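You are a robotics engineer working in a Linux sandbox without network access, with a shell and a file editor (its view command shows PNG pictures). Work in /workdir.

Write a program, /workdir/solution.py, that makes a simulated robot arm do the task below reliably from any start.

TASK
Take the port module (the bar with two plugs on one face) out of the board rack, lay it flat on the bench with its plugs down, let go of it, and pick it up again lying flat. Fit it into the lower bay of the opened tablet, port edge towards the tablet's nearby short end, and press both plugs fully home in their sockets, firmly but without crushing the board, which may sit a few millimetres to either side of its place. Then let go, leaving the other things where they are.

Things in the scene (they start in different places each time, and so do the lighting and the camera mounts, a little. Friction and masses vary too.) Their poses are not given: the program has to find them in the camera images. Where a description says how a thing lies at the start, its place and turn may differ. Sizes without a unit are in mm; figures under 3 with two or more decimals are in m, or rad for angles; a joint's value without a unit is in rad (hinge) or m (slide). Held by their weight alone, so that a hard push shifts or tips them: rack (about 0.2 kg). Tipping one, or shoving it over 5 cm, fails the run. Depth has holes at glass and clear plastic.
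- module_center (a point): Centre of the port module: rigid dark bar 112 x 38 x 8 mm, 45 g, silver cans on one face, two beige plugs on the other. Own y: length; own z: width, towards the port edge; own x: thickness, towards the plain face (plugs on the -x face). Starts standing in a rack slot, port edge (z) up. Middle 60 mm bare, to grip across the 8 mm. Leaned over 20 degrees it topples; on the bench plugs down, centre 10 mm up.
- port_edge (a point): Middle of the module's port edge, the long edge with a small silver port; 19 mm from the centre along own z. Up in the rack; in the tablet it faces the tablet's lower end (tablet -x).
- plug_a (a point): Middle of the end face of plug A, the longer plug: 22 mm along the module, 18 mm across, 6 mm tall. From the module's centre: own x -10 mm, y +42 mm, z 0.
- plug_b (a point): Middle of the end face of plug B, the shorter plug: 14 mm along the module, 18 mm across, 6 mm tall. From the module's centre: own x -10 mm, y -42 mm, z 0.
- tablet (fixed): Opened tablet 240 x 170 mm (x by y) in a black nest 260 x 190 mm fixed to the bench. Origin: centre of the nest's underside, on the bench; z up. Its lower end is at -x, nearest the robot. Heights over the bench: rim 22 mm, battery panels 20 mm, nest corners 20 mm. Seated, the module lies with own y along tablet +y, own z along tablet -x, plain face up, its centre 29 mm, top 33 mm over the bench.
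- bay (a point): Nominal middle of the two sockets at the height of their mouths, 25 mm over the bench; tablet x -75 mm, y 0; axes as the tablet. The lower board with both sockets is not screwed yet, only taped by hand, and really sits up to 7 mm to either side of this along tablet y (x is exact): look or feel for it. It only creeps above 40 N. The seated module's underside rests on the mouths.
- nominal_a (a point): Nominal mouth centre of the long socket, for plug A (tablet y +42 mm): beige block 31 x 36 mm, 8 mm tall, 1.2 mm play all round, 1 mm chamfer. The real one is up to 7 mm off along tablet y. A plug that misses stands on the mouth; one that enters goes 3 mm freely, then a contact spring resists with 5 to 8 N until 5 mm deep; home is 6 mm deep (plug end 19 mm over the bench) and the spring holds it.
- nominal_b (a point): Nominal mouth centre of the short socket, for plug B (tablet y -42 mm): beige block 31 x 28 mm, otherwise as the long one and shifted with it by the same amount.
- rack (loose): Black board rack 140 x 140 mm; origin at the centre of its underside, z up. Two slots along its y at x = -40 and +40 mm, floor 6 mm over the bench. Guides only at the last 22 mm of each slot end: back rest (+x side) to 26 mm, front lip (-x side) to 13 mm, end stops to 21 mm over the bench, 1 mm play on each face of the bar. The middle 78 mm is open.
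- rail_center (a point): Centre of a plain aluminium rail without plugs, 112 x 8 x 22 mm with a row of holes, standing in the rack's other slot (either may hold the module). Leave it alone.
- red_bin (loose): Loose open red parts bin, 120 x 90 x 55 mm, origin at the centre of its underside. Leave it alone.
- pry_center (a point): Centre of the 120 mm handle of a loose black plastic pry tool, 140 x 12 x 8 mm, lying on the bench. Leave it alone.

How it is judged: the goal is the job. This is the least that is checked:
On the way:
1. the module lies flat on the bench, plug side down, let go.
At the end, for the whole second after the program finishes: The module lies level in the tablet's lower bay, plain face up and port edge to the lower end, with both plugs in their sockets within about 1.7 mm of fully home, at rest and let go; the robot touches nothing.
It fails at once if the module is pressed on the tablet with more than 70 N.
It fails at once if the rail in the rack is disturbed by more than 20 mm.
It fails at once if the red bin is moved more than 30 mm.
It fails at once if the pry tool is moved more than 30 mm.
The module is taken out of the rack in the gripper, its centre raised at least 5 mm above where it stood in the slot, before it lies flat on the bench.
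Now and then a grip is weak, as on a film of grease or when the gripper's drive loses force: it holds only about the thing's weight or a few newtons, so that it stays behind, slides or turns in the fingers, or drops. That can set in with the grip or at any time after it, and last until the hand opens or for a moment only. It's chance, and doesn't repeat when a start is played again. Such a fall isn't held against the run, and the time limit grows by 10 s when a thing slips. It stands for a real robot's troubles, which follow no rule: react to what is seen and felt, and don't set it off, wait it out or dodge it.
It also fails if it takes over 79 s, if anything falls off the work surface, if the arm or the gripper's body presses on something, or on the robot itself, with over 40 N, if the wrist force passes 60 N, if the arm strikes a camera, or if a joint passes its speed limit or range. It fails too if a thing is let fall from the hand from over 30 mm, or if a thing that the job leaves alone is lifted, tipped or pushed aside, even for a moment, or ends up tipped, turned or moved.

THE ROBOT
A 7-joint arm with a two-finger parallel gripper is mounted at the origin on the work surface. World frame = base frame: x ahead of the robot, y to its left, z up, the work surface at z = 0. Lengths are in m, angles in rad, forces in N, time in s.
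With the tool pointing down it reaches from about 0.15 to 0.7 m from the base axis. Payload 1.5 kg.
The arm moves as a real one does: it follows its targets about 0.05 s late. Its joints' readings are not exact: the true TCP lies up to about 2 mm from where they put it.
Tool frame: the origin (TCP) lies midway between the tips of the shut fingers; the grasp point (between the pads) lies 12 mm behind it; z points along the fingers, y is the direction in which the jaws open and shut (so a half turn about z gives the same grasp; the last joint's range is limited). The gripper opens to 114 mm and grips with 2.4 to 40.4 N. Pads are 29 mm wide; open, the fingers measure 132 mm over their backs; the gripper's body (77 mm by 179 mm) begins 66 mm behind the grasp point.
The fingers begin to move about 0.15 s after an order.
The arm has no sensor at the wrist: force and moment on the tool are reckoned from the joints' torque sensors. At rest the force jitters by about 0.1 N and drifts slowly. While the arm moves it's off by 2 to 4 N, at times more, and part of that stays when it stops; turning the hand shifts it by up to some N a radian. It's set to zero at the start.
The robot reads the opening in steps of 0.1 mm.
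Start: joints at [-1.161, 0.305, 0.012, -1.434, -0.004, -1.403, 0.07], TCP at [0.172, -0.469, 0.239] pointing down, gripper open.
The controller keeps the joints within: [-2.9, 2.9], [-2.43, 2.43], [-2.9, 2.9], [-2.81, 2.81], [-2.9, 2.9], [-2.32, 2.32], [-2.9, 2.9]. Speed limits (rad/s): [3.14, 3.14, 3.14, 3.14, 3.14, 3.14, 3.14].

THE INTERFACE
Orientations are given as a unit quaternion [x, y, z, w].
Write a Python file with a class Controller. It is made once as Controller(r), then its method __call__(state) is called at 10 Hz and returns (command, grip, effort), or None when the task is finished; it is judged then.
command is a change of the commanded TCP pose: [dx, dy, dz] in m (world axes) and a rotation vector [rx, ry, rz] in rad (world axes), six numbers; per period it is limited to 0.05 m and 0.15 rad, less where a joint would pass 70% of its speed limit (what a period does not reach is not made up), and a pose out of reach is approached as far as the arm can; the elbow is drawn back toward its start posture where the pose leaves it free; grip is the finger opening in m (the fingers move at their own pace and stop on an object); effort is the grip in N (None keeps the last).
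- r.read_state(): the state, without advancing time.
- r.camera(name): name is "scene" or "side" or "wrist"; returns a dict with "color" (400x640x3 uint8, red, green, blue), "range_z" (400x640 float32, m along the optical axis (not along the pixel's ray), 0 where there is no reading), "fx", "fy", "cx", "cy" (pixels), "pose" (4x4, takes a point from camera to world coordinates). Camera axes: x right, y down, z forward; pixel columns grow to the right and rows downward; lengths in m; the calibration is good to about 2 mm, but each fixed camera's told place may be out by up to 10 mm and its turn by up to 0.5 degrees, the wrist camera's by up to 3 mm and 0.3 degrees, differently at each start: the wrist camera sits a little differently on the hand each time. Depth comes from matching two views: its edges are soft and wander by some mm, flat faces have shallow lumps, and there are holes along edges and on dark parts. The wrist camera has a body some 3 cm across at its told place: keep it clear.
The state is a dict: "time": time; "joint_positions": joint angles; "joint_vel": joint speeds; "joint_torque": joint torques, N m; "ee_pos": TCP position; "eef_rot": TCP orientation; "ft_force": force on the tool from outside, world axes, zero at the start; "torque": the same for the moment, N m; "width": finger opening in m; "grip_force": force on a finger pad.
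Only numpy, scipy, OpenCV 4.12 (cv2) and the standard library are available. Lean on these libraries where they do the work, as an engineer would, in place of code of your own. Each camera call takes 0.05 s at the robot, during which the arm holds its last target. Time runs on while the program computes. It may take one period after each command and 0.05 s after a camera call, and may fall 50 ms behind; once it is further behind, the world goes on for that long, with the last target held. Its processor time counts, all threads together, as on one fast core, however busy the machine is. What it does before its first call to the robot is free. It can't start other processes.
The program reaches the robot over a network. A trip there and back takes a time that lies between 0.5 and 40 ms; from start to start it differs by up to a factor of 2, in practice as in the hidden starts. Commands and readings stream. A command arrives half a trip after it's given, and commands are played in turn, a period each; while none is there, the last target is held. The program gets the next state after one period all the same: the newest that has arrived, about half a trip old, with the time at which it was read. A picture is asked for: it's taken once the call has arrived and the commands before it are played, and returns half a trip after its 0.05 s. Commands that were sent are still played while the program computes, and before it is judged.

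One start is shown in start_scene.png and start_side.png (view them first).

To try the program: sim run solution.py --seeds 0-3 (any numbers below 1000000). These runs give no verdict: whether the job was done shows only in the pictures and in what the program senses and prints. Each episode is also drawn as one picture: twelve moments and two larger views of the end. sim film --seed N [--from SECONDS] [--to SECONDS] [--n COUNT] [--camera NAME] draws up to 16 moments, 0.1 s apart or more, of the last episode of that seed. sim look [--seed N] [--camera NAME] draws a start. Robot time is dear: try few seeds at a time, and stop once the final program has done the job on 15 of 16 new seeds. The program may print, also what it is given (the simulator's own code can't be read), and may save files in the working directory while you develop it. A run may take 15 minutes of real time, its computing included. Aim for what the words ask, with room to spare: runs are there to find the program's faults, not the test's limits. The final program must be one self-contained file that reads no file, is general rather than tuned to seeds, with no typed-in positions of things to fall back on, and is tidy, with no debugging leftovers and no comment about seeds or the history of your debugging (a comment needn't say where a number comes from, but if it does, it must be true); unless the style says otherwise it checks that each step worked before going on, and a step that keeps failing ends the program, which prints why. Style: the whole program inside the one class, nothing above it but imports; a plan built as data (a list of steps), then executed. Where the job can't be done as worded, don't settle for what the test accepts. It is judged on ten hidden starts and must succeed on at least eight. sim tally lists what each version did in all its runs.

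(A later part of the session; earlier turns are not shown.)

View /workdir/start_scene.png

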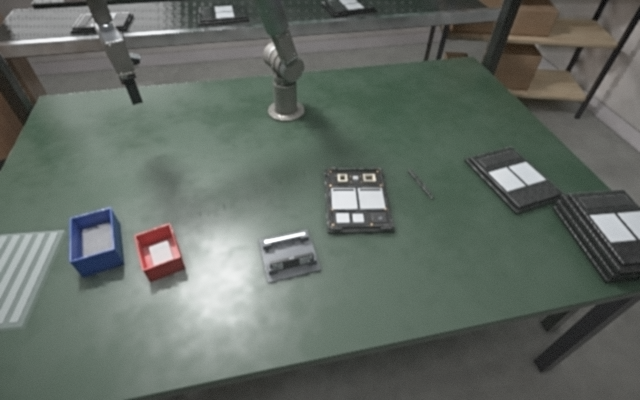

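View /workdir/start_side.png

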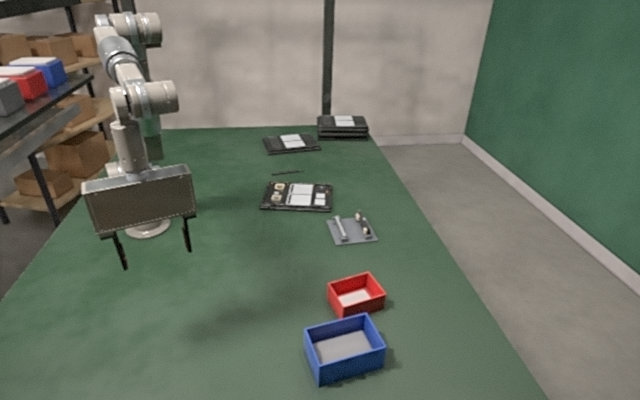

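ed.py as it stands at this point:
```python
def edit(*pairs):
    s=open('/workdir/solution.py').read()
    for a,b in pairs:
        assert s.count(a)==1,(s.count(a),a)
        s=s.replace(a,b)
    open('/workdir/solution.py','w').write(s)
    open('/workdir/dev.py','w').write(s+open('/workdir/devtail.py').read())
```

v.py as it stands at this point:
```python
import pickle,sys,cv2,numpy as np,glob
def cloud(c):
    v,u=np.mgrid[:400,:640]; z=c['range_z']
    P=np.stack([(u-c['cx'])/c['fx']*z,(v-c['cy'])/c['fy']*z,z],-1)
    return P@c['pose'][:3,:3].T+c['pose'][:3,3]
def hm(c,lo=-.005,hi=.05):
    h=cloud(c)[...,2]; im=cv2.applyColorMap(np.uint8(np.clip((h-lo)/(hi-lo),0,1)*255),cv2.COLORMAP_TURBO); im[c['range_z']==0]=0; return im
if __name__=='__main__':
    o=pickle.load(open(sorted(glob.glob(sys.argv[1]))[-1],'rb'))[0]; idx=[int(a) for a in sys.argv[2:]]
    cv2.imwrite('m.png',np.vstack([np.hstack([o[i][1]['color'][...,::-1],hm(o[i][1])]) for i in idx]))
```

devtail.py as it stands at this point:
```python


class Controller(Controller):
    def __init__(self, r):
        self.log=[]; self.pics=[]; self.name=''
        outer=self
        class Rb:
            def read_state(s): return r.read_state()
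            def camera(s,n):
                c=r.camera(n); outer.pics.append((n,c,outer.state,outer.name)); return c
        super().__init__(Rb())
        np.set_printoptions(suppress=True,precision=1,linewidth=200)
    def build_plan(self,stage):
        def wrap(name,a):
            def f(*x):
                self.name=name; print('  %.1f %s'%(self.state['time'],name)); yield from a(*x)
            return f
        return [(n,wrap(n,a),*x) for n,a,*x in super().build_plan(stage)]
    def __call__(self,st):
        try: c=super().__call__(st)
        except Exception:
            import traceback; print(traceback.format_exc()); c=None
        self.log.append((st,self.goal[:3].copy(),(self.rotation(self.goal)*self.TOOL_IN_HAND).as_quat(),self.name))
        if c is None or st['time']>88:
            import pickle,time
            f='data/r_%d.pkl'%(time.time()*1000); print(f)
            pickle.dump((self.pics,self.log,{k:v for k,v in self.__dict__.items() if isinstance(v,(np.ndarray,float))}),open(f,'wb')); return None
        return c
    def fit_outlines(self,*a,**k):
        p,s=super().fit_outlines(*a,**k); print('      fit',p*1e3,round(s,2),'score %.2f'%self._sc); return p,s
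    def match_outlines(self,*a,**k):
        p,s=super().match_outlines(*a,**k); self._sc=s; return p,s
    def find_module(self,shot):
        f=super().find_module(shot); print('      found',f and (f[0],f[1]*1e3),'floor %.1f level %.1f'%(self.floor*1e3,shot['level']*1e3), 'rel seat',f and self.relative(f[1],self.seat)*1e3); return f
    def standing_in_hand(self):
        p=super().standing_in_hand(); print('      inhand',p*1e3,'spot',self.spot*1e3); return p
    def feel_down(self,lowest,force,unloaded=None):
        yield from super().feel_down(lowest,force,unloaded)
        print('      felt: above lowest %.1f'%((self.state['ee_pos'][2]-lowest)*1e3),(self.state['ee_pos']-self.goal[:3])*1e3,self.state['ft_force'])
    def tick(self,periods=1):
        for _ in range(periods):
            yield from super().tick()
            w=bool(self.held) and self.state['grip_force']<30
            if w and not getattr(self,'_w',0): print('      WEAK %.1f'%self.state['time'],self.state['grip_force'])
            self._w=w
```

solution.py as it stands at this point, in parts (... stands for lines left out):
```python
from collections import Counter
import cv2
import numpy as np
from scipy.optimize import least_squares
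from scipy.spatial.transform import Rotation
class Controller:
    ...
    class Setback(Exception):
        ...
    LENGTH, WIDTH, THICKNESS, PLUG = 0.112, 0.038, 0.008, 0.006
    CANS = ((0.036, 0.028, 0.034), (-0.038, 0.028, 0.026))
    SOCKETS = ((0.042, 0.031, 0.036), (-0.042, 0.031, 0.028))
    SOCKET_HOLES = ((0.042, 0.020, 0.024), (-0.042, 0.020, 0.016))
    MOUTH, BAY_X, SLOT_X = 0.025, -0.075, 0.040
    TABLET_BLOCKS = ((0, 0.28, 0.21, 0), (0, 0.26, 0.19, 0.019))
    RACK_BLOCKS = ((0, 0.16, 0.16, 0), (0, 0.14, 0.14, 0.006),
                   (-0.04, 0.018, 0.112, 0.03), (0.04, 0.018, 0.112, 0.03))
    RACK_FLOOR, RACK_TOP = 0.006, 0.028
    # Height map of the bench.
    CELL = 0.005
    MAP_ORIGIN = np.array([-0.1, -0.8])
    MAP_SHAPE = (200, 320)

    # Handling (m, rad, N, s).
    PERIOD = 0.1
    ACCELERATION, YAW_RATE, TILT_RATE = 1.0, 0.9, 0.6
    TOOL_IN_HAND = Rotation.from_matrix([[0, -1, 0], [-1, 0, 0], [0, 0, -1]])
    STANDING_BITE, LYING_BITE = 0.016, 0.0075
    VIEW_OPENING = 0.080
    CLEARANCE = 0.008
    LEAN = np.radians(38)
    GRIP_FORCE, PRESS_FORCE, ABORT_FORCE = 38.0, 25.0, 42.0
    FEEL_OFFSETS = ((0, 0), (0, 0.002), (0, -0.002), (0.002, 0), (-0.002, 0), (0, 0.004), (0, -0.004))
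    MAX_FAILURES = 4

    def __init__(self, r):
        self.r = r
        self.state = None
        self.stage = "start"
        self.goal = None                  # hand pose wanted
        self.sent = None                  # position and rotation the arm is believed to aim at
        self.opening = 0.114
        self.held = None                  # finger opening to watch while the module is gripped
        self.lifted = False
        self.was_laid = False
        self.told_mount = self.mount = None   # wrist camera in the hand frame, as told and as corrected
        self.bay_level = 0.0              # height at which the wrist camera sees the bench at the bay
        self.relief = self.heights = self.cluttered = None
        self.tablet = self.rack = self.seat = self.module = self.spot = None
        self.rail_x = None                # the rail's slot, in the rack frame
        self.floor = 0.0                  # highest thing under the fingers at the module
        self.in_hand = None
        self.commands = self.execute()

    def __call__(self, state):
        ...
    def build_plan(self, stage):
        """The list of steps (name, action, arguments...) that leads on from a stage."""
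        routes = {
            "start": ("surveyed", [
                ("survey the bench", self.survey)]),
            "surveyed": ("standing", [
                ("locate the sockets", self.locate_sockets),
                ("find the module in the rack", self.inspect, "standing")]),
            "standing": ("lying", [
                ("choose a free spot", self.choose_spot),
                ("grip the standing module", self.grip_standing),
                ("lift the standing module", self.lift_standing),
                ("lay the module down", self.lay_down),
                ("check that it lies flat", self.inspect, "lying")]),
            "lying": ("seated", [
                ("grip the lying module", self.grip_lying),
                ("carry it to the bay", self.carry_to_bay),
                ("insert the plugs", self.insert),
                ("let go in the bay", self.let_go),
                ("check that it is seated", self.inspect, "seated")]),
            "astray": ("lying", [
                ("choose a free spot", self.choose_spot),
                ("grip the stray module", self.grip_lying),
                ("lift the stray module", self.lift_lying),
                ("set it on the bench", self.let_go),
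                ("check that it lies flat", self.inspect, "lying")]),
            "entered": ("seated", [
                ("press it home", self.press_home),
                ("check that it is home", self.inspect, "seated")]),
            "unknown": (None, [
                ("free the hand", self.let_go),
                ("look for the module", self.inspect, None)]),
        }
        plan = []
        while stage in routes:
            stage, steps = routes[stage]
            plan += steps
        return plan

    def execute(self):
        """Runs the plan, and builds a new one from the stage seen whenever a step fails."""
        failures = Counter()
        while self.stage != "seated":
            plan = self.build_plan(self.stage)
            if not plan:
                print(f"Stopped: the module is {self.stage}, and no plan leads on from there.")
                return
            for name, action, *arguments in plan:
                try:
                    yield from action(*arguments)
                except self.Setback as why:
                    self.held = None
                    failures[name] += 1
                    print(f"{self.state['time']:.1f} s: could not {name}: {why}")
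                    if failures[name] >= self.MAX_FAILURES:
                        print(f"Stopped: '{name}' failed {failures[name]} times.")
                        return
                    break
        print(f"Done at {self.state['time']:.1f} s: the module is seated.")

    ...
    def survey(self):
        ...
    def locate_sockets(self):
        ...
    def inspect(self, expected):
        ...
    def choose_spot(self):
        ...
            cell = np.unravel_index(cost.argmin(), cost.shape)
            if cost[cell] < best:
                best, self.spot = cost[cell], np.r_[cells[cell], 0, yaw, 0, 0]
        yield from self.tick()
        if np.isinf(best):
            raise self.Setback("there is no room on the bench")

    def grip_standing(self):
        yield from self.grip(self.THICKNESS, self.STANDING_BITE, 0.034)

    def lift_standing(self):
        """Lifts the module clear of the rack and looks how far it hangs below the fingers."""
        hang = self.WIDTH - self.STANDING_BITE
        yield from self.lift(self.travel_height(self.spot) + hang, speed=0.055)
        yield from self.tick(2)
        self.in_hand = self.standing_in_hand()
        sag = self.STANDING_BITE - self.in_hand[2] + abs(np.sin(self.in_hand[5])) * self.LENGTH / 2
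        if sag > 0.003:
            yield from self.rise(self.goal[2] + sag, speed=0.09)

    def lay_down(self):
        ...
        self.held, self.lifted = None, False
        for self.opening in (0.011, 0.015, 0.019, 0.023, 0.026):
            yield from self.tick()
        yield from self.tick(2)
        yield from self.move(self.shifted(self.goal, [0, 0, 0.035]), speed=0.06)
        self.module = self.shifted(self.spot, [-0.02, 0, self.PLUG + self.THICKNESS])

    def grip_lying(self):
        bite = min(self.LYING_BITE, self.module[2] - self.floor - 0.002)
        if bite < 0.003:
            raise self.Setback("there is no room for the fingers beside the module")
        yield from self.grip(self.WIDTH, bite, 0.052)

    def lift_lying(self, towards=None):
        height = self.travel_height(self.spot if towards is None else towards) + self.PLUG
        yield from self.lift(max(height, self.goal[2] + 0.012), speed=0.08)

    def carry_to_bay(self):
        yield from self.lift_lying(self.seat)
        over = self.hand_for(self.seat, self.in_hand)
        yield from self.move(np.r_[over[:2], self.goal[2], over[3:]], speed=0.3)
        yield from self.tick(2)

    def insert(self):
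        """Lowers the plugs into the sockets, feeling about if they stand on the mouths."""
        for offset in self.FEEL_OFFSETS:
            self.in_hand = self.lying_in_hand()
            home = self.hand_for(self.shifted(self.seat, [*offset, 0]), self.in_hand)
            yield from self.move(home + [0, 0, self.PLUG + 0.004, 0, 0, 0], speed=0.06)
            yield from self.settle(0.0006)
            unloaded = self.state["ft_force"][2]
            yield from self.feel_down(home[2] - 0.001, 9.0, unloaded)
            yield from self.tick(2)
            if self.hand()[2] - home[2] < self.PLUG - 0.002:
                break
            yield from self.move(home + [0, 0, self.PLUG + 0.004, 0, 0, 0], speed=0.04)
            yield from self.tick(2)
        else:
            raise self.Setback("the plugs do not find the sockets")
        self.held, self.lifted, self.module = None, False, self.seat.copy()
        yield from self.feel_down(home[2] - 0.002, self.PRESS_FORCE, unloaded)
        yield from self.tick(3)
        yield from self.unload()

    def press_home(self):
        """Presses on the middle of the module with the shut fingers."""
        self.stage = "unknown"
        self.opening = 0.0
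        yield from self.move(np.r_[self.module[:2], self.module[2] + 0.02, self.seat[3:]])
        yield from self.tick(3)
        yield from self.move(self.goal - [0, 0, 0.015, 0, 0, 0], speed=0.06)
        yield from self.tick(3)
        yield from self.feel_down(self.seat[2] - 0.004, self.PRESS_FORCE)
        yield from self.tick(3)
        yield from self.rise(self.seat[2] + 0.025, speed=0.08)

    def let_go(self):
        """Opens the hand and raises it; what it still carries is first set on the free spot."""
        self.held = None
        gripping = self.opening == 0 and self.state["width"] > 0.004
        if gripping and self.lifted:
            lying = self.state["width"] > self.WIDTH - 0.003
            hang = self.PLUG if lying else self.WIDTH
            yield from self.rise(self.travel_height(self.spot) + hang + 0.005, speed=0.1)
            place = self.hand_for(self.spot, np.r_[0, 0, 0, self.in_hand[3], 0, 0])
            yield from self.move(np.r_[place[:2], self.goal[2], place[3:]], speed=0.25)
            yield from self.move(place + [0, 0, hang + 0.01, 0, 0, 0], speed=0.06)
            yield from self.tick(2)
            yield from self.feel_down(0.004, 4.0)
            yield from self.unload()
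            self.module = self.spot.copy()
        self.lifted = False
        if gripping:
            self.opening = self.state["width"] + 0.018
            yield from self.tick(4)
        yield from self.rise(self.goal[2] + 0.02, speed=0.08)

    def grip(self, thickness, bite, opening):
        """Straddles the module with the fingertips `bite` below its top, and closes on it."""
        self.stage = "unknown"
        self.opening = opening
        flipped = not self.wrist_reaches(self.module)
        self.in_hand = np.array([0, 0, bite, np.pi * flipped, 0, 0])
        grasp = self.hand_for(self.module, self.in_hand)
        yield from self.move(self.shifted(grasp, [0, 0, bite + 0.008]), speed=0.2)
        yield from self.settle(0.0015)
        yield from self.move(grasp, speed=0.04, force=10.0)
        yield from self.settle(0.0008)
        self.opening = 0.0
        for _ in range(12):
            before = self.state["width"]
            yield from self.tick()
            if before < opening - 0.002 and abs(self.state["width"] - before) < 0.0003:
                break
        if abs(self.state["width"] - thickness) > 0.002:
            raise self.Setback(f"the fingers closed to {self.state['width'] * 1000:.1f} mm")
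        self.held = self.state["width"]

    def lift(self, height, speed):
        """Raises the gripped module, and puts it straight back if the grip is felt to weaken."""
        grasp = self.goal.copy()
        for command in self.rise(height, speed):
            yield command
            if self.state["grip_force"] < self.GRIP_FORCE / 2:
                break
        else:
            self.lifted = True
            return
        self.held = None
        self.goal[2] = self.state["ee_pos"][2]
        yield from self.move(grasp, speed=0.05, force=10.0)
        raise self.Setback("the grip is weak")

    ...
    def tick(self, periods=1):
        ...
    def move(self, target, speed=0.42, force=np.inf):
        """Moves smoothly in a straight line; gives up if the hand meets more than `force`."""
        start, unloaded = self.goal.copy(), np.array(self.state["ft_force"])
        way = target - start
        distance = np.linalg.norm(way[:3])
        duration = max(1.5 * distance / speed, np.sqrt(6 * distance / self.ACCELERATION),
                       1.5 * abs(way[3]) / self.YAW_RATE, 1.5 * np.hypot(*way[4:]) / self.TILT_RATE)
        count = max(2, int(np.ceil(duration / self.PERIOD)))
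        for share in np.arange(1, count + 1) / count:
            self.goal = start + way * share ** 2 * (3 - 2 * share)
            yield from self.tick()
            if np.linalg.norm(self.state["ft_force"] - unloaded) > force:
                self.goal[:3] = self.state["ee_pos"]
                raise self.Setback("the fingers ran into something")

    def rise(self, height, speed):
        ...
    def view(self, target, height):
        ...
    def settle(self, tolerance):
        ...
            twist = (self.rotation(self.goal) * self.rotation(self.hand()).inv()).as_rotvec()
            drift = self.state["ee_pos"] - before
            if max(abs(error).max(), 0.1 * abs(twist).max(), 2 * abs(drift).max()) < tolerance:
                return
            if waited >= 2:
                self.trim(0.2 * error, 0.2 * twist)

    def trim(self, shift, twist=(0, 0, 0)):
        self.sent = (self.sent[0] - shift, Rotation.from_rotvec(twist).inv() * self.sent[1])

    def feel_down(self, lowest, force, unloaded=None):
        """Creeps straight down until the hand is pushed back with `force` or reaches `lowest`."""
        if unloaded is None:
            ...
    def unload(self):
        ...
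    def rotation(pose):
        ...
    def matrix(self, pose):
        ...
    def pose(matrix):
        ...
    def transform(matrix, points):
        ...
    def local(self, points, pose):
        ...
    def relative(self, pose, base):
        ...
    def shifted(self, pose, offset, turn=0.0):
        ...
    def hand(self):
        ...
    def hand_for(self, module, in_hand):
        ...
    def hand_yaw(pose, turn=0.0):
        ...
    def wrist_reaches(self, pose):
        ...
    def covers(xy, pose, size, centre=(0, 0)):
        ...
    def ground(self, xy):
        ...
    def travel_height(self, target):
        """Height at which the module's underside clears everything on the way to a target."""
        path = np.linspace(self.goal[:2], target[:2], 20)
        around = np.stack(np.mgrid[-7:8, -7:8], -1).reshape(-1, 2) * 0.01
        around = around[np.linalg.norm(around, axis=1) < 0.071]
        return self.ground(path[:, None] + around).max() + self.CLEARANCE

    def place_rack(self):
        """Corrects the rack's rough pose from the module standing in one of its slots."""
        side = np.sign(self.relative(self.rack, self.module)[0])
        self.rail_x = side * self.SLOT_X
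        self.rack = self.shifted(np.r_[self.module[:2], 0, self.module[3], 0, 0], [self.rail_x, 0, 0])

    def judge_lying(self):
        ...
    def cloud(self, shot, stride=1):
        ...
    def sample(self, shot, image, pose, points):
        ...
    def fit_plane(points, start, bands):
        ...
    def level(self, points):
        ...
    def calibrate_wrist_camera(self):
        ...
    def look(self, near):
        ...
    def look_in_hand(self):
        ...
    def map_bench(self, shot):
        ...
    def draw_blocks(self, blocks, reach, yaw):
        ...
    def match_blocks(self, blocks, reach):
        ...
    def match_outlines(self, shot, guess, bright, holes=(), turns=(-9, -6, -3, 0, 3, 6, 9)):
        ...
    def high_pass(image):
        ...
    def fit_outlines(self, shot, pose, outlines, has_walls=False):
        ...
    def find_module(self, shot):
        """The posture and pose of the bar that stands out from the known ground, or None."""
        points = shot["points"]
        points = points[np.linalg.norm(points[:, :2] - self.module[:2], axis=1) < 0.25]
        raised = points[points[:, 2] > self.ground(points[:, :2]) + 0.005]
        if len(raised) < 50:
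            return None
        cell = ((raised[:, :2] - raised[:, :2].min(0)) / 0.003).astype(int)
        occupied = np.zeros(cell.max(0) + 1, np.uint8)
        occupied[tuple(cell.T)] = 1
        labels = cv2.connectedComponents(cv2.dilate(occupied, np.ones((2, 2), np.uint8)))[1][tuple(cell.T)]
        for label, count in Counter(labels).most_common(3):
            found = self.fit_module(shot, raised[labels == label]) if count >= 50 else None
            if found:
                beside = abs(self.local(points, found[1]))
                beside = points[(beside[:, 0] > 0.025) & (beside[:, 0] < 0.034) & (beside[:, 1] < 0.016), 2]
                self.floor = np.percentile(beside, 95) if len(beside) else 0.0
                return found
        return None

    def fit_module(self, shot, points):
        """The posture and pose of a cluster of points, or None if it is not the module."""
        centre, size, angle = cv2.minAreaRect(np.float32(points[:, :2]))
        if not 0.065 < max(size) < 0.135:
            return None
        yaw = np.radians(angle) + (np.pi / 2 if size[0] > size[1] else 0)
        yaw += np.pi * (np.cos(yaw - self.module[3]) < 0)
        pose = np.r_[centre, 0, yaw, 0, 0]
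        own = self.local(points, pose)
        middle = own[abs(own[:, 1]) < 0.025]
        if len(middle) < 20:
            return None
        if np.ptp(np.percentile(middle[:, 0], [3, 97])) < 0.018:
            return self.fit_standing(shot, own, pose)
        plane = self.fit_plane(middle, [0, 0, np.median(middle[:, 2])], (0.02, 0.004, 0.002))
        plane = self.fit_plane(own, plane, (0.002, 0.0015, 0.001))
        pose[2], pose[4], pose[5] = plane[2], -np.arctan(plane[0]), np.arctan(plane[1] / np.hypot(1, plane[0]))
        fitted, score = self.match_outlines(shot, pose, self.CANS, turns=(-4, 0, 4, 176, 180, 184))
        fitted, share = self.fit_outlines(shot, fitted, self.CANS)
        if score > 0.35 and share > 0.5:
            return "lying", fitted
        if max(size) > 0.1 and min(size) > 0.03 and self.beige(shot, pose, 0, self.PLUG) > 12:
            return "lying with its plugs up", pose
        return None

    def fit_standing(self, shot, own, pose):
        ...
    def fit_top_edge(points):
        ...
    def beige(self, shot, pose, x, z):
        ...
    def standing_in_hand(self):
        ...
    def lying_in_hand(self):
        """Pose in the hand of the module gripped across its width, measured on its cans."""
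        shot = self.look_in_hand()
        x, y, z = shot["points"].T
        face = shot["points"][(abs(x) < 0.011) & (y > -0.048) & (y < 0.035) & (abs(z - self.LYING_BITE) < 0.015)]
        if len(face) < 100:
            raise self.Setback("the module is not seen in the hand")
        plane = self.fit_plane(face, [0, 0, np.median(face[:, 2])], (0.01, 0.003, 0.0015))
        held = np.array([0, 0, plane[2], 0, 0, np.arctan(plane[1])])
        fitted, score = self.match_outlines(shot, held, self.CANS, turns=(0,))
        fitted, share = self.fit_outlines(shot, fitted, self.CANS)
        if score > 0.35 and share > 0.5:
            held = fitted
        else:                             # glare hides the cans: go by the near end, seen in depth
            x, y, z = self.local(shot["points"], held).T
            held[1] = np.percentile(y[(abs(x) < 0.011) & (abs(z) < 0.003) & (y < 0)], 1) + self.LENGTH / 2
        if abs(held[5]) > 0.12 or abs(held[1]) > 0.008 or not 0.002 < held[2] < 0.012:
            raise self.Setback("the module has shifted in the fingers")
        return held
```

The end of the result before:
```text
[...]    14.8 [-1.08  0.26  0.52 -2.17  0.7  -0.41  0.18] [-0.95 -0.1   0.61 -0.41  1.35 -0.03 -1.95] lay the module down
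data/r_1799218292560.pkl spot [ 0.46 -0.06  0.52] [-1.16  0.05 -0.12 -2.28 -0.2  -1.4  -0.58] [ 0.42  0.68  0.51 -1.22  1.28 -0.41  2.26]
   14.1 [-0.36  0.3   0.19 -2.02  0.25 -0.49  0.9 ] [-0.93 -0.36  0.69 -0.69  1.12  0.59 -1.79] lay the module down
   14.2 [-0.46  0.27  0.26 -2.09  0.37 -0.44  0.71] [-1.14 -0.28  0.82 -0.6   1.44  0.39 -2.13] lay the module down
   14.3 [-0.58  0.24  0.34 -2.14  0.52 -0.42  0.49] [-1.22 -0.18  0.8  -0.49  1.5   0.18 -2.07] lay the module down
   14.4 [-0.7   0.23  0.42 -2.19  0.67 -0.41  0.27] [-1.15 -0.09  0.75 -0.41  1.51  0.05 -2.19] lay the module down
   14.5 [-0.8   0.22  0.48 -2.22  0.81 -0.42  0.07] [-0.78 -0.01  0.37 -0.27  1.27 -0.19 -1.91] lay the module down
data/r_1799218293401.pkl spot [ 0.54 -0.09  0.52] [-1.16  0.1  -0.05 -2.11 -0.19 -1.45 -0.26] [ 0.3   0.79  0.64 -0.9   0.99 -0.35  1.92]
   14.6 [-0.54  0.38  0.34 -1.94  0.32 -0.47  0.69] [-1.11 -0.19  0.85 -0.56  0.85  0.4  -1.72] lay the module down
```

```bash
cd /workdir; python3 - <<'E'
from ed import edit
edit(('''                       1.5 * abs(way[3]) / self.YAW_RATE, 1.5 * np.hypot(*way[4:]) / self.TILT_RATE)''',
'''                       1.5 * np.linalg.norm(way[3:] / [self.YAW_RATE, self.TILT_RATE, self.TILT_RATE]))'''),
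('1.0, 0.9, 0.6','1.0, 0.9, 0.5'),
('''        self.held = None
        gripping = self.opening == 0 and self.state["width"] > 0.004
''','''        self.held = None
        yield from self.wait_for_fingers()
        gripping = self.opening == 0 and self.state["width"] > 0.004
'''),
('''        for _ in range(12):
            before = self.state["width"]
            yield from self.tick()
            if before < opening - 0.002 and abs(self.state["width"] - before) < 0.0003:
                break
''','''        yield from self.tick(3)
        yield from self.wait_for_fingers()
'''),
('''    def trim(self''','''    def wait_for_fingers(self):
        for _ in range(12):
            before = self.state["width"]
            yield from self.tick()
            if abs(self.state["width"] - before) < 0.0003:
                return

    def trim(self'''))
E
cat > inj.sh <<'E'
#!/bin/bash
# usage: inj.sh seed "step name" delay [duration]
cat dev.py > inj_$1.py; cat >> inj_$1.py <<X

class Controller(Controller):
    t0=None
    def __call__(self,st):
        c=super().__call__(st)
        if self.t0 is None and self.name=="$2": self.t0=st['time']; self.w0=st['width']
        if c is not None and self.t0 is not None and $3<=st['time']-self.t0<$3+${4:-0.4}:
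            print('      INJECT',round(st['time'],1),st['ee_pos']*1e3); c=(c[0],self.w0+0.002,c[2])
        return c
X
sim run inj_$1.py --seeds $1-$1 > inj_$1.txt
E
chmod +x inj.sh; ./inj.sh 3 "lay the module down" 0.1;  ./inj.sh 6 "lay the module down" 0.6;  ./inj.sh 9 "carry it to the bay" 1.5; cat inj_3.txt inj_6.txt inj_9.txt | grep -v "  fit"
```

```text
seed 3: ran (18.71 s, 0.23 s of it while the program computed)
  peaks (forces smoothed over 0.04 s; joint_speed as a share of its limit): {'wrist_N': 2.78, 'joint_speed': 0.43}
  printed:
      0.0 survey the bench
      0.5 locate the sockets
      5.1 find the module in the rack
          found ('standing', array([ 683.5, -108. ,   44. , -203.4,    0. ,   -2. ])) floor 7.2 level 2.9 rel seat [ 148.1 -281.3   11.  -239.5    0.    -2. ]
          found ('standing', array([ 684. , -107.9,   44.1, -203. ,    0. ,   -2.6])) floor 7.1 level 2.8 rel seat [ 148.6 -281.3   11.1 -239.1    0.    -2.6]
      8.3 choose a free spot
      8.5 grip the standing module
      12.0 lift the standing module
          inhand [ 0.  0. 16.  0.  0.  0.] spot [495.  -65.    0.  523.6   0.    0. ]
      13.1 lay the module down
          INJECT 13.3 [ 683.7 -108.3   58.6]
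          INJECT 13.4 [ 684.9 -108.2   59.7]
          WEAK 13.5 0.0
          INJECT 13.5 [ 679.7 -107.3   59.2]
          INJECT 13.6 [ 674.  -106.7   59.5]
    14.0 s: could not lay the module down: the module slipped
      14.0 free the hand
      14.6 look for the module
          found ('lying with its plugs up', array([ 690.1, -105.5,   42.1, 6072. , -916.4,   10.3])) floor 21.5 level 2.9 rel seat [ 154.8 -279.     9.1 -247.3 -916.4   10.3]
          found ('lying with its plugs up', array([ 687.1, -106.6,   38.2, 6080.2, -905.3,    2.2])) floor 10.0 level 2.8 rel seat [ 151.8 -280.     5.2 -239.1 -905.3    2.2]
    Stopped: the module is lying with its plugs up, and no plan leads on from there.
    data/r_1799218358521.pkl
seed 3 drawn, picture: /workdir/pics/film_27_3.png
1 run
seed 6: ran (44.59 s, 0.21 s of it while the program computed)
  peaks (forces smoothed over 0.04 s; joint_speed as a share of its limit): {'wrist_N': 28.38, 'joint_speed': 0.51}
  printed:
      0.0 survey the bench
      0.5 locate the sockets
      6.4 find the module in the rack
          found ('standing', array([ 653.2, -173. ,   44. , -185.4,    0. ,   -4.2])) floor 7.3 level 3.1 rel seat [ 184.4 -391.8   11.  -131.     0.    -4.2]
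          found ('standing', array([ 653.7, -173.8,   44.2, -189. ,    0. ,   -1. ])) floor 7.0 level 3.1 rel seat [ 184.9 -392.6   11.2 -134.7    0.    -1. ]
      9.9 choose a free spot
      10.1 grip the standing module
      12.9 lift the standing module
          inhand [ 0.   0.  16.3  0.   0.   0. ] spot [475.  -75.    0.  523.6   0.    0. ]
      14.0 lay the module down
          INJECT 14.7 [ 630.4 -165.2   59.4]
          INJECT 14.8 [ 621.9 -160.8   59.5]
          WEAK 14.9 0.0
          INJECT 14.9 [ 612.5 -155.5   59.7]
          INJECT 15.0 [ 602.7 -149.1   60.1]
    15.4 s: could not lay the module down: the module slipped
      15.4 free the hand
      16.0 look for the module
          found ('standing', array([ 605.8, -155.2,   43.7,   14.6,    0. ,    1.7])) floor 28.5 level 2.9 rel seat [ 136.1 -376.6   10.7   69.     0.     1.7]
          found ('standing', array([ 606.9, -157.8,   44. ,   15.7,    0. ,   -3.6])) floor 28.6 level 3.0 rel seat [ 137.3 -379.1   11.    70.1    0.    -3.6]
      18.8 choose a free spot
      18.9 grip the standing module
      21.7 lift the standing module
          inhand [ 0.   0.  16.4  0.   0.   0. ] spot [475.  -75.    0.  523.6   0.    0. ]
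      22.8 lay the module down
          felt: above lowest 3.3 [ 0.9 -0.   1.5] [-1.1  0.2  5.3]
      28.7 check that it lies flat
          found ('lying', array([456.4, -84.3,  14.2, 527.1,  -0.9,   1.2])) floor 1.0 level 2.8 rel seat [ -16.9 -314.   -18.8  581.4   -0.9    1.2]
      31.0 grip the lying module
      33.5 carry it to the bay
      35.9 insert the plugs
          felt: above lowest 3.1 [0.1 0.1 2.5] [-2.6 -0.1  7.5]
          felt: above lowest 2.0 [1.1 0.2 8.4] [-7.7 -2.5 26. ]
      41.1 let go in the bay
      42.0 check that it is seated
          found ('lying', array([491.4, 228.2,  33.2, -53.5,  -0.6,  -0.3])) floor 18.8 level 3.1 rel seat [ 1.   0.   0.2  0.9 -0.6 -0.3]
    Done at 43.2 s: the module is seated.
    data/r_1799218396993.pkl
seed 6 drawn, picture: /workdir/pics/film_28_6.png
1 run
seed 9: ran (46.54 s, 0.24 s of it while the program computed)
  peaks (forces smoothed over 0.04 s; joint_speed as a share of its limit): {'wrist_N': 26.3, 'joint_speed': 0.42}
  printed:
      0.0 survey the bench
      0.5 locate the sockets
      6.3 find the module in the rack
          found ('standing', array([ 562. , -189.8,   44. ,  143.5,    0. ,   -0.8])) floor 7.3 level 1.8 rel seat [  -6.2 -385.1   11.    21.8    0.    -0.8]
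          found ('standing', array([ 562.8, -190.2,   44.2,  151.8,    0. ,   -4.3])) floor 7.0 level 1.8 rel seat [  -5.4 -385.6   11.2   30.     0.    -4.3]
      9.4 choose a free spot
      9.5 grip the standing module
      12.5 lift the standing module
          inhand [ 0.   0.  16.2  0.   0.   0. ] spot [480.  -10.    0.  785.4   0.    0. ]
      13.6 lay the module down
          felt: above lowest 3.3 [ 0.8 -0.2  1.5] [-1.3  0.1  3.6]
      19.6 check that it lies flat
          found ('lying', array([464.9, -24. ,  14.2, 789.2,  -0.7,   0.7])) floor 1.1 level 1.6 rel seat [ -82.4 -208.8  -18.8  667.5   -0.7    0.7]
      21.9 grip the lying module
      24.4 carry it to the bay
          INJECT 25.9 [507.4 143.9  40.5]
          INJECT 26.0 [513.8 166.8  40.4]
          WEAK 26.1 0.2991620823740959
          INJECT 26.1 [518.3 183.8  40.4]
          INJECT 26.2 [521.1 194.4  40.5]
      26.4 insert the plugs
    26.4 s: could not insert the plugs: the module has shifted in the fingers
      26.4 free the hand
      27.5 look for the module
          found ('lying', array([522.1, 191.4,  39.2, 120.5,  -0.4,   0.7])) floor 18.8 level 1.9 rel seat [ 0.5 -1.9  6.2 -1.2 -0.4  0.7]
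          found ('lying', array([522.3, 191.6,  39.1, 122.5,   0.8,   0.9])) floor 17.9 level 1.9 rel seat [ 0.8 -1.8  6.1  0.8  0.8  0.9]
      29.6 grip the lying module
      32.2 carry it to the bay
          WEAK 32.7 4.228393882513046
    32.8 s: could not carry it to the bay: the module slipped
      32.8 free the hand
      33.6 look for the module
          found ('lying', array([518.6, 191.1,  39.2, 110.5,   2. ,   0.9])) floor 16.2 level 1.9 rel seat [ -3.   -1.8   6.2 -11.3   2.    0.9]
          found ('lying', array([518.9, 191.2,  39.2, 109.7,  -0.6,   1. ])) floor 15.8 level 1.9 rel seat [ -2.7  -1.7   6.2 -12.1  -0.6   1. ]
      35.7 grip the lying module
      38.4 carry it to the bay
      39.0 insert the plugs
          felt: above lowest 2.0 [1.  0.5 3. ] [-2.  -1.4  6.2]
          felt: above lowest 1.9 [1.3 0.6 8.3] [-6.9 -1.6 23.1]
      43.3 let go in the bay
      44.2 check that it is seated
          found ('lying', array([522.5, 193.5,  33.1, 121.3,  -0.9,   0.8])) floor 18.8 level 1.9 rel seat [ 1.2  0.2  0.1 -0.4 -0.9  0.8]
    Done at 45.1 s: the module is seated.
    data/r_1799218464026.pkl
seed 9 drawn, picture: /workdir/pics/film_29_9.png
1 run
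```

```bash
cd /workdir; python3 v.py data/r_1799218358521.pkl -2 -1; cp m.png m2.png; python3 v.py data/r_1799218396993.pkl 8; python3 -c "
import cv2,numpy as np
cv2.imwrite('m.png',np.vstack([cv2.imread('m2.png'),cv2.imread('m.png')]))"; sim film --seed 3 --from 13.3 --to 14.8 --n 16 --camera wrist
```

View /workdir/m.png

```text
picture: /workdir/pics/part_1_3.png
```

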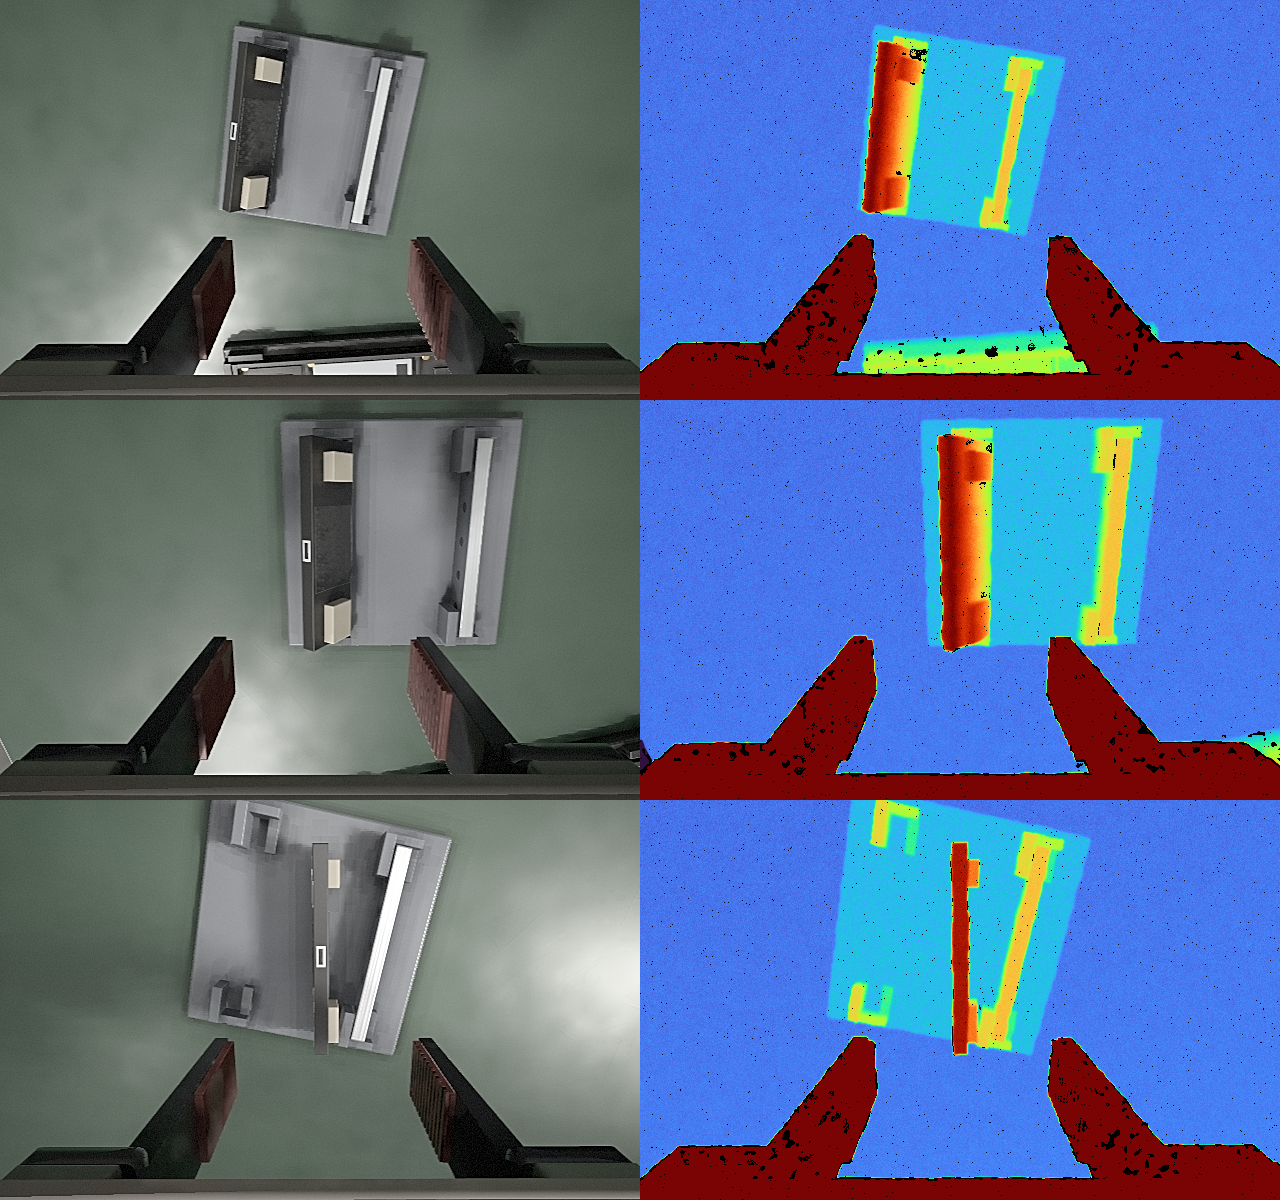

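```bash
cd /workdir; python3 - <<'E'
from ed import edit
edit(('''            "standing": ("lying", [
                ("choose a free spot", self.choose_spot),
                ("grip the standing module", self.grip_standing),
                ("lift the standing module", self.lift_standing),
''','''            "standing": ("gripped upright", [
                ("choose a free spot", self.choose_spot),
                ("grip the standing module", self.grip, self.THICKNESS, self.STANDING_BITE, 0.034)]),
            "leaning": ("gripped upright", [
                ("choose a free spot", self.choose_spot),
                ("right the leaning module", self.grip, self.THICKNESS, self.STANDING_BITE + 0.003, 0.074)]),
            "gripped upright": ("lying", [
                ("lift the standing module", self.lift_standing),
'''),
('''("grip the lying module", self.grip_lying),
''','''("grip the lying module", self.grip, self.WIDTH, self.LYING_BITE, 0.052),
                ("lift the lying module", self.lift_lying, "seat"),
'''),
('''("grip the stray module", self.grip_lying),
                ("lift the stray module", self.lift_lying),''','''("grip the stray module", self.grip, self.WIDTH, self.LYING_BITE, 0.052),
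                ("lift the stray module", self.lift_lying, "spot"),'''),
('''    def grip_standing(self):
        yield from self.grip(self.THICKNESS, self.STANDING_BITE, 0.034)

''',''),
('''        hang = self.WIDTH - self.STANDING_BITE
        yield from self.lift(self.travel_height(self.spot) + hang, speed=0.055)
        yield from self.tick(2)
        self.in_hand = self.standing_in_hand()
        sag = self.STANDING_BITE - self.in_hand[2] + abs(np.sin(self.in_hand[5])) * self.LENGTH / 2
        if sag > 0.003:
            yield from self.rise(self.goal[2] + sag, speed=0.09)
''','''        clear = self.travel_height(self.spot)
        yield from self.lift(max(clear + self.hang(self.WIDTH), self.goal[2] + 0.012), speed=0.055)
        yield from self.tick(2)
        self.in_hand = self.standing_in_hand()
        if clear + self.hang(self.WIDTH) > self.goal[2] + 0.002:
            yield from self.rise(clear + self.hang(self.WIDTH), speed=0.08)
'''),
('''    def grip_lying(self):
        bite = min(self.LYING_BITE, self.module[2] - self.floor - 0.002)
        if bite < 0.003:
            raise self.Setback("there is no room for the fingers beside the module")
        yield from self.grip(self.WIDTH, bite, 0.052)

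    def lift_lying(self, towards=None):
        height = self.travel_height(self.spot if towards is None else towards) + self.PLUG
        yield from self.lift(max(height, self.goal[2] + 0.012), speed=0.08)

    def carry_to_bay(self):
        yield from self.lift_lying(self.seat)
''','''    def lift_lying(self, destination):
        clear = self.travel_height(self.seat if destination == "seat" else self.spot)
        height = clear + self.hang(self.THICKNESS + self.PLUG)
        yield from self.lift(max(height, self.goal[2] + 0.012), speed=0.08)

    def carry_to_bay(self):
'''),
('''        """Straddles the module with the fingertips `bite` below its top, and closes on it."""
        self.stage = "unknown"
        self.opening = opening
        flipped = not self.wrist_reaches(self.module)
        self.in_hand = np.array([0, 0, bite, np.pi * flipped, 0, 0])
        grasp = self.hand_for(self.module, self.in_hand)
''','''        """Straddles the module with the fingertips up to `bite` below its top, and closes on it."""
        self.stage = "unknown"
        x, y, z = self.local(self.surroundings, self.module).T
        under_fingers = z[(abs(x) > thickness / 2 + 0.005) & (abs(x) < opening / 2 + 0.01) & (abs(y) < 0.016)]
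        if len(under_fingers):
            bite = min(bite, -np.percentile(under_fingers, 97) - 0.002)
        self.in_hand = np.array([0, 0, bite, np.pi * (not self.wrist_reaches(self.module)), 0, 0])
        grasp = self.hand_for(self.module, self.in_hand)
        body = self.transform(self.matrix(grasp), self.BODY)
        if bite < 0.003 or (body[:, 2] < self.ground(body[:, :2]) + 0.004).any():
            raise self.Setback("there is no room for the hand")
        self.opening = opening
'''),
('''    STANDING_BITE, LYING''','''    BODY = np.mgrid[-0.09:0.09:7j, -0.039:0.039:3j, 0.078:0.078:1j].reshape(3, -1).T   # its lower face
    STANDING_BITE, LYING'''),
('''(0, 0.002), (0, -0.002), (0.002, 0), (-0.002, 0), (0, 0.004), (0, -0.004))''','''(0, 0.0015), (0, -0.0015), (0.0015, 0), (-0.0015, 0), (0, 0.003), (0, -0.003))'''),
('''        self.floor = 0.0                  # highest thing under the fingers at the module
''','''        self.surroundings = None          # points last seen around the module
'''),
('''    def place_rack(self):''','''    def hang(self, depth):
        """How far the gripped module, `depth` from top to bottom, reaches below the TCP."""
        tilts = np.sin(abs(self.goal[4:]) + abs(self.in_hand[4:]))
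        return depth - self.in_hand[2] + tilts @ [self.WIDTH / 2, self.LENGTH / 2]

    def place_rack(self):'''),
('''        raised = points[points[:, 2] > self.ground(points[:, :2]) + 0.005]
''','''        is_raised = points[:, 2] > self.ground(points[:, :2]) + 0.005
        raised = points[is_raised]
'''),
('''                beside = abs(self.local(points, found[1]))
                beside = points[(beside[:, 0] > 0.025) & (beside[:, 0] < 0.034) & (beside[:, 1] < 0.016), 2]
                self.floor = np.percentile(beside, 95) if len(beside) else 0.0
''','''                self.surroundings = np.vstack([points[~is_raised], raised[labels != label]])
'''),
('''        if score > 0.35 and share > 0.5:
            return "lying", fitted
        if max(size) > 0.1 and min(size) > 0.03 and self.beige(shot, pose, 0, self.PLUG) > 12:
            return "lying with its plugs up", pose
        return None
''','''        cans_up = score > 0.35 and share > 0.5
        plugs_up = not cans_up and self.beige(shot, pose, 0, self.PLUG) > 12
        if abs(pose[4]) > np.radians(42):
            return "leaning", self.righted(points, pose, plugs_up)
        if cans_up:
            return "lying", fitted
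        if plugs_up and max(size) > 0.1:
            return "lying with its plugs up", pose
        return None

    def righted(self, points, face, plugs_up):
        """The pose that a leaning module, seen by a broad face, has when tipped upright on its foot."""
        if face[4] > 0:
            face = self.shifted(face, [0, 0, 0], np.pi)
        uphill, _, out = self.local(points, face).T
        crest = np.percentile(uphill[abs(out) <= max(0.002, abs(out).min())], 98)
        foot = self.shifted(face, [crest - self.WIDTH, 0, -self.THICKNESS])
        return self.shifted(np.r_[foot[:4], 0, 0], [-self.THICKNESS / 2, 0, self.WIDTH], np.pi * (not plugs_up))
'''),
('''            held[1] = np.percentile(y[(abs(x) < 0.011) & (abs(z) < 0.003) & (y < 0)], 1) + self.LENGTH / 2
''','''            along = y[(abs(x) < 0.011) & (abs(z) < 0.003)]
            held[1] = np.percentile(along, 0.5) + self.LENGTH / 2 if len(along) else np.inf
'''),
('''            lying = self.state["width"] > self.WIDTH - 0.003
            hang = self.PLUG if lying else self.WIDTH
''','''            lying = self.state["width"] > self.WIDTH - 0.003
            hang = self.THICKNESS + self.PLUG if lying else self.WIDTH
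'''),
('self.travel_height(self.spot) + hang + 0.005, speed=0.1)','self.travel_height(self.spot) + hang, speed=0.1)'),
('[0, 0, hang + 0.01, 0, 0, 0], speed=0.06)','[0, 0, hang + 0.003, 0, 0, 0], speed=0.05)'),
('''self.move(grasp, speed=0.05, force=10.0)
        raise self.Setback("the grip is weak")''','''self.move(np.r_[grasp[:2], min(grasp[2] + 0.008, self.goal[2]), grasp[3:]], speed=0.05)
        yield from self.feel_down(grasp[2] + 0.001, 4.0)
        raise self.Setback("the grip is weak")'''),
)
E
sed -i "s/'floor %.1f level %.1f'%(self.floor\*1e3,shot\['level'\]\*1e3)/'level %.1f'%(shot['level']*1e3)/" devtail.py; cat solution.py devtail.py > dev.py
cat > replay.py <<'E'
from solution import *
import pickle,sys
np.set_printoptions(suppress=True,precision=1,linewidth=200)
pics,log,d=pickle.load(open(sys.argv[1],'rb'))
class Rb:
    def camera(s,n): return s.q
c=Controller(Rb()); c.__dict__.update(d); c.stage='unknown'
for i in map(int,sys.argv[2:]):
    c.r.q=pics[i][1]; c.goal[2]=pics[i][2]['ee_pos'][2]; f=c.find_module(c.look(c.module)); print(f and (f[0],f[1]*1e3))
E
python3 replay.py data/r_1799218358521.pkl -2 -1
./inj.sh 3 "lay the module down" 0.1;  ./inj.sh 7 "lay the module down" 0.45;  ./inj.sh 10 "lay the module down" 1.2; cat inj_3.txt inj_7.txt inj_10.txt | grep -v "  fit"
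```

```text
('leaning', array([ 674.3, -102. ,   51.1, 6072. ,    0. ,    0. ]))
('leaning', array([ 674. , -103.9,   51.4, 6080.2,    0. ,    0. ]))
seed 3: ran (42.95 s, 0.23 s of it while the program computed)
  peaks (forces smoothed over 0.04 s; joint_speed as a share of its limit): {'wrist_N': 29.44, 'joint_speed': 0.54}
  printed:
      0.0 survey the bench
      0.5 locate the sockets
      5.1 find the module in the rack
          found ('standing', array([ 683.5, -108. ,   44. , -203.4,    0. ,   -2. ])) level 2.9 rel seat [ 148.1 -281.3   11.  -239.5    0.    -2. ]
          found ('standing', array([ 684. , -107.9,   44.1, -203. ,    0. ,   -2.6])) level 2.8 rel seat [ 148.6 -281.3   11.1 -239.1    0.    -2.6]
      8.3 choose a free spot
      8.5 grip the standing module
      12.0 lift the standing module
          inhand [ 0.  0. 16.  0.  0.  0.] spot [495.  -65.    0.  523.6   0.    0. ]
      13.1 lay the module down
          INJECT 13.3 [ 683.7 -108.3   58.7]
          INJECT 13.4 [ 684.9 -108.1   59.9]
          WEAK 13.5 0.0
          INJECT 13.5 [ 679.7 -107.3   59.4]
          INJECT 13.6 [ 674.  -106.7   59.6]
    14.0 s: could not lay the module down: the module slipped
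      14.0 free the hand
      14.6 look for the module
          found ('leaning', array([ 674.7, -101.2,   51.2, 6055.7,    0. ,    0. ])) level 2.9 rel seat [ 139.5 -274.2   18.2 -263.6    0.     0. ]
          found ('leaning', array([ 674.7, -101.4,   51. , 6082.6,    0. ,    0. ])) level 2.8 rel seat [ 139.5 -274.3   18.  -236.6    0.     0. ]
      16.8 choose a free spot
      17.0 right the leaning module
      20.4 lift the standing module
          inhand [ 0.   0.  19.4  0.   0.   0. ] spot [495.  -65.    0.  523.6   0.    0. ]
      21.3 lay the module down
          felt: above lowest 3.1 [1.2 0.1 2.1] [-1.1 -1.   4.5]
      27.5 check that it lies flat
          found ('lying', array([479. , -78.8,  14.2, 528.3,  -2.9,   0.2])) level 2.5 rel seat [ -55.2 -244.8  -18.8  492.2   -2.9    0.2]
      29.8 grip the lying module
      32.3 lift the lying module
      32.9 carry it to the bay
      34.4 insert the plugs
          felt: above lowest 1.8 [0.9 0.  3.6] [-2.  -2.1  7.7]
          felt: above lowest 1.8 [1.2 0.1 9. ] [-6.3 -2.7 25. ]
      39.8 let go in the bay
      40.6 check that it is seated
          found ('lying', array([526.5, 168. ,  33.1,  36.4,   1.4,  -0.6])) level 2.7 rel seat [ 1.1  0.2  0.1  0.3  1.4 -0.6]
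    Done at 41.5 s: the module is seated.
    data/r_1799218642128.pkl
seed 3 drawn, picture: /workdir/pics/film_30_3.png
1 run
seed 7: ran (29.72 s, 0.28 s of it while the program computed)
  peaks (forces smoothed over 0.04 s; joint_speed as a share of its limit): {'wrist_N': 22.14, 'joint_speed': 0.48}
  printed:
      0.0 survey the bench
      0.5 locate the sockets
      5.6 find the module in the rack
          found ('standing', array([ 575.4, -166. ,   44.1,  -70.9,    0. ,   -2.1])) level 1.4 rel seat [ 170.7 -320.6   11.1   47.7    0.    -2.1]
          found ('standing', array([ 575.1, -165.4,   44.2,  -72.1,    0. ,   -3.6])) level 1.3 rel seat [ 170.3 -320.    11.2   46.5    0.    -3.6]
      8.7 choose a free spot
      8.8 grip the standing module
      12.2 lift the standing module
          inhand [ 0.   0.  16.1  0.   0.   0. ] spot [ 475.  -195.     0.   261.8    0.     0. ]
      13.3 lay the module down
          INJECT 13.8 [ 568.2 -166.4   59.2]
          INJECT 13.9 [ 564.  -167.7   59.4]
          WEAK 14.0 0.0
          INJECT 14.0 [ 558.2 -169.9   59.5]
          INJECT 14.1 [ 551.8 -172.7   59.9]
    14.5 s: could not lay the module down: the module slipped
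      14.5 free the hand
      15.1 look for the module
          found ('lying', array([ 509.1, -162.4,   14.2, -220.7,   -3. ,    0.7])) level 1.2 rel seat [ 104.4 -324.8  -18.8 -102.1   -3.     0.7]
          found ('lying', array([ 509.7, -162.9,   14.2, -221.2,   -1.1,    1.4])) level 1.3 rel seat [ 105.  -325.2  -18.8 -102.6   -1.1    1.4]
      17.5 grip the lying module
      20.1 lift the lying module
      20.8 carry it to the bay
      22.8 insert the plugs
          felt: above lowest 3.4 [ 0.3 -0.   2. ] [-1.1 -2.2  6.7]
          felt: above lowest 2.3 [1.2 0.4 5.5] [-3.7 -2.6 23.2]
      26.5 let go in the bay
      27.4 check that it is seated
          found ('lying', array([ 445. ,  172.5,   33.2, -117.5,    0.3,    1. ])) level 1.4 rel seat [1.2 0.1 0.2 1.1 0.3 1. ]
    Done at 28.3 s: the module is seated.
    data/r_1799218668599.pkl
seed 7 drawn, picture: /workdir/pics/film_31_7.png
1 run
seed 10: ran (60.43 s, 0.31 s of it while the program computed)
  peaks (forces smoothed over 0.04 s; joint_speed as a share of its limit): {'wrist_N': 23.49, 'joint_speed': 0.49}
  printed:
      0.0 survey the bench
      0.5 locate the sockets
      5.8 find the module in the rack
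          found ('standing', array([ 495.1, -302.5,   44.3, -244.3,    0. ,   -2.4])) level -1.8 rel seat [  63.7 -472.5   11.3  -90.1    0.    -2.4]
          found ('standing', array([ 495.1, -302.1,   44.4, -245.9,    0. ,   -2. ])) level -1.6 rel seat [  63.5 -472.    11.4  -91.7    0.    -2. ]
      9.2 choose a free spot
      9.4 grip the standing module
      12.3 lift the standing module
          inhand [ 0.   0.  15.7  0.   0.   0. ] spot [ 400. -305.    0.    0.    0.    0.]
      13.4 lay the module down
          WEAK 13.9 8.792300373315811
          INJECT 14.7 [ 436.8 -303.3   60.2]
          INJECT 14.8 [ 429.1 -303.8   60.1]
          INJECT 14.9 [ 421.1 -304.9   60.1]
          INJECT 15.0 [ 413.  -307.    60.1]
    15.4 s: could not lay the module down: the module slipped
      15.4 free the hand
      16.0 look for the module
          found None level -2.0 rel seat None
          found ('standing', array([ 423.9, -297.9,   37.7,  -87.5,    0. ,   -2. ])) level -2.5 rel seat [  -7.4 -478.8    4.7   66.7    0.    -2. ]
          found ('standing', array([ 424.2, -298.9,   38.1,  -86.7,    0. ,   -3.4])) level -1.7 rel seat [  -7.  -479.8    5.1   67.5    0.    -3.4]
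      21.1 choose a free spot
      21.3 grip the standing module
      24.6 lift the standing module
          felt: above lowest 2.8 [-0.8  0.4  2. ] [-1.3  1.3  3. ]
    25.7 s: could not lift the standing module: the grip is weak
      25.7 free the hand
      26.6 look for the module
          found ('standing', array([ 423.8, -297.9,   37.8,  -89.5,    0. ,   -7.1])) level -1.9 rel seat [  -7.6 -478.9    4.8   64.8    0.    -7.1]
          found ('standing', array([ 423.8, -297.4,   38.1,  -88.2,    0. ,   -1.9])) level -1.7 rel seat [  -7.7 -478.4    5.1   66.     0.    -1.9]
      28.6 choose a free spot
      28.8 grip the standing module
      31.8 lift the standing module
          felt: above lowest -0.7 [-0.6  0.4 -0.7] [ 0.4  1.  -0.3]
    32.1 s: could not lift the standing module: the grip is weak
      32.1 free the hand
      33.0 look for the module
          found ('standing', array([ 423.1, -297.6,   38. ,  -87.1,    0. ,   -3.7])) level -1.9 rel seat [  -8.3 -478.6    5.    67.1    0.    -3.7]
          found ('standing', array([ 423. , -298.6,   38.1,  -92.3,    0. ,   -6. ])) level -1.7 rel seat [  -8.2 -479.7    5.1   61.9    0.    -6. ]
      35.1 choose a free spot
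      35.3 grip the standing module
      38.2 lift the standing module
          inhand [ 0.   0.  16.2  0.   0.   0. ] spot [ 400. -305.    0.    0.    0.    0.]
      39.4 lay the module down
          felt: above lowest 3.6 [ 0.9 -0.5  1.8] [-0.4  0.2  3.7]
      45.1 check that it lies flat
          found ('lying', array([ 381.3, -303.7,   14.3,    8. ,    1.2,    0.7])) level -1.7 rel seat [ -48.6 -491.1  -18.7  162.3    1.2    0.7]
      47.4 grip the lying module
      50.0 lift the lying module
      50.6 carry it to the bay
      53.3 insert the plugs
          felt: above lowest 2.6 [0.5 0.1 2.8] [-1.6  0.   7.4]
          felt: above lowest 2.4 [ 1.  -0.   7.2] [-5.2 -0.1 23.4]
      57.0 let go in the bay
      57.9 check that it is seated
          found ('lying', array([ 505.9,  174.2,   33.3, -155. ,    0.7,    1.1])) level -1.5 rel seat [ 1.1  0.3  0.3 -0.8  0.7  1.1]
    Done at 59.0 s: the module is seated.
    data/r_1799218722100.pkl
seed 10 drawn, picture: /workdir/pics/film_32_10.png
1 run
```

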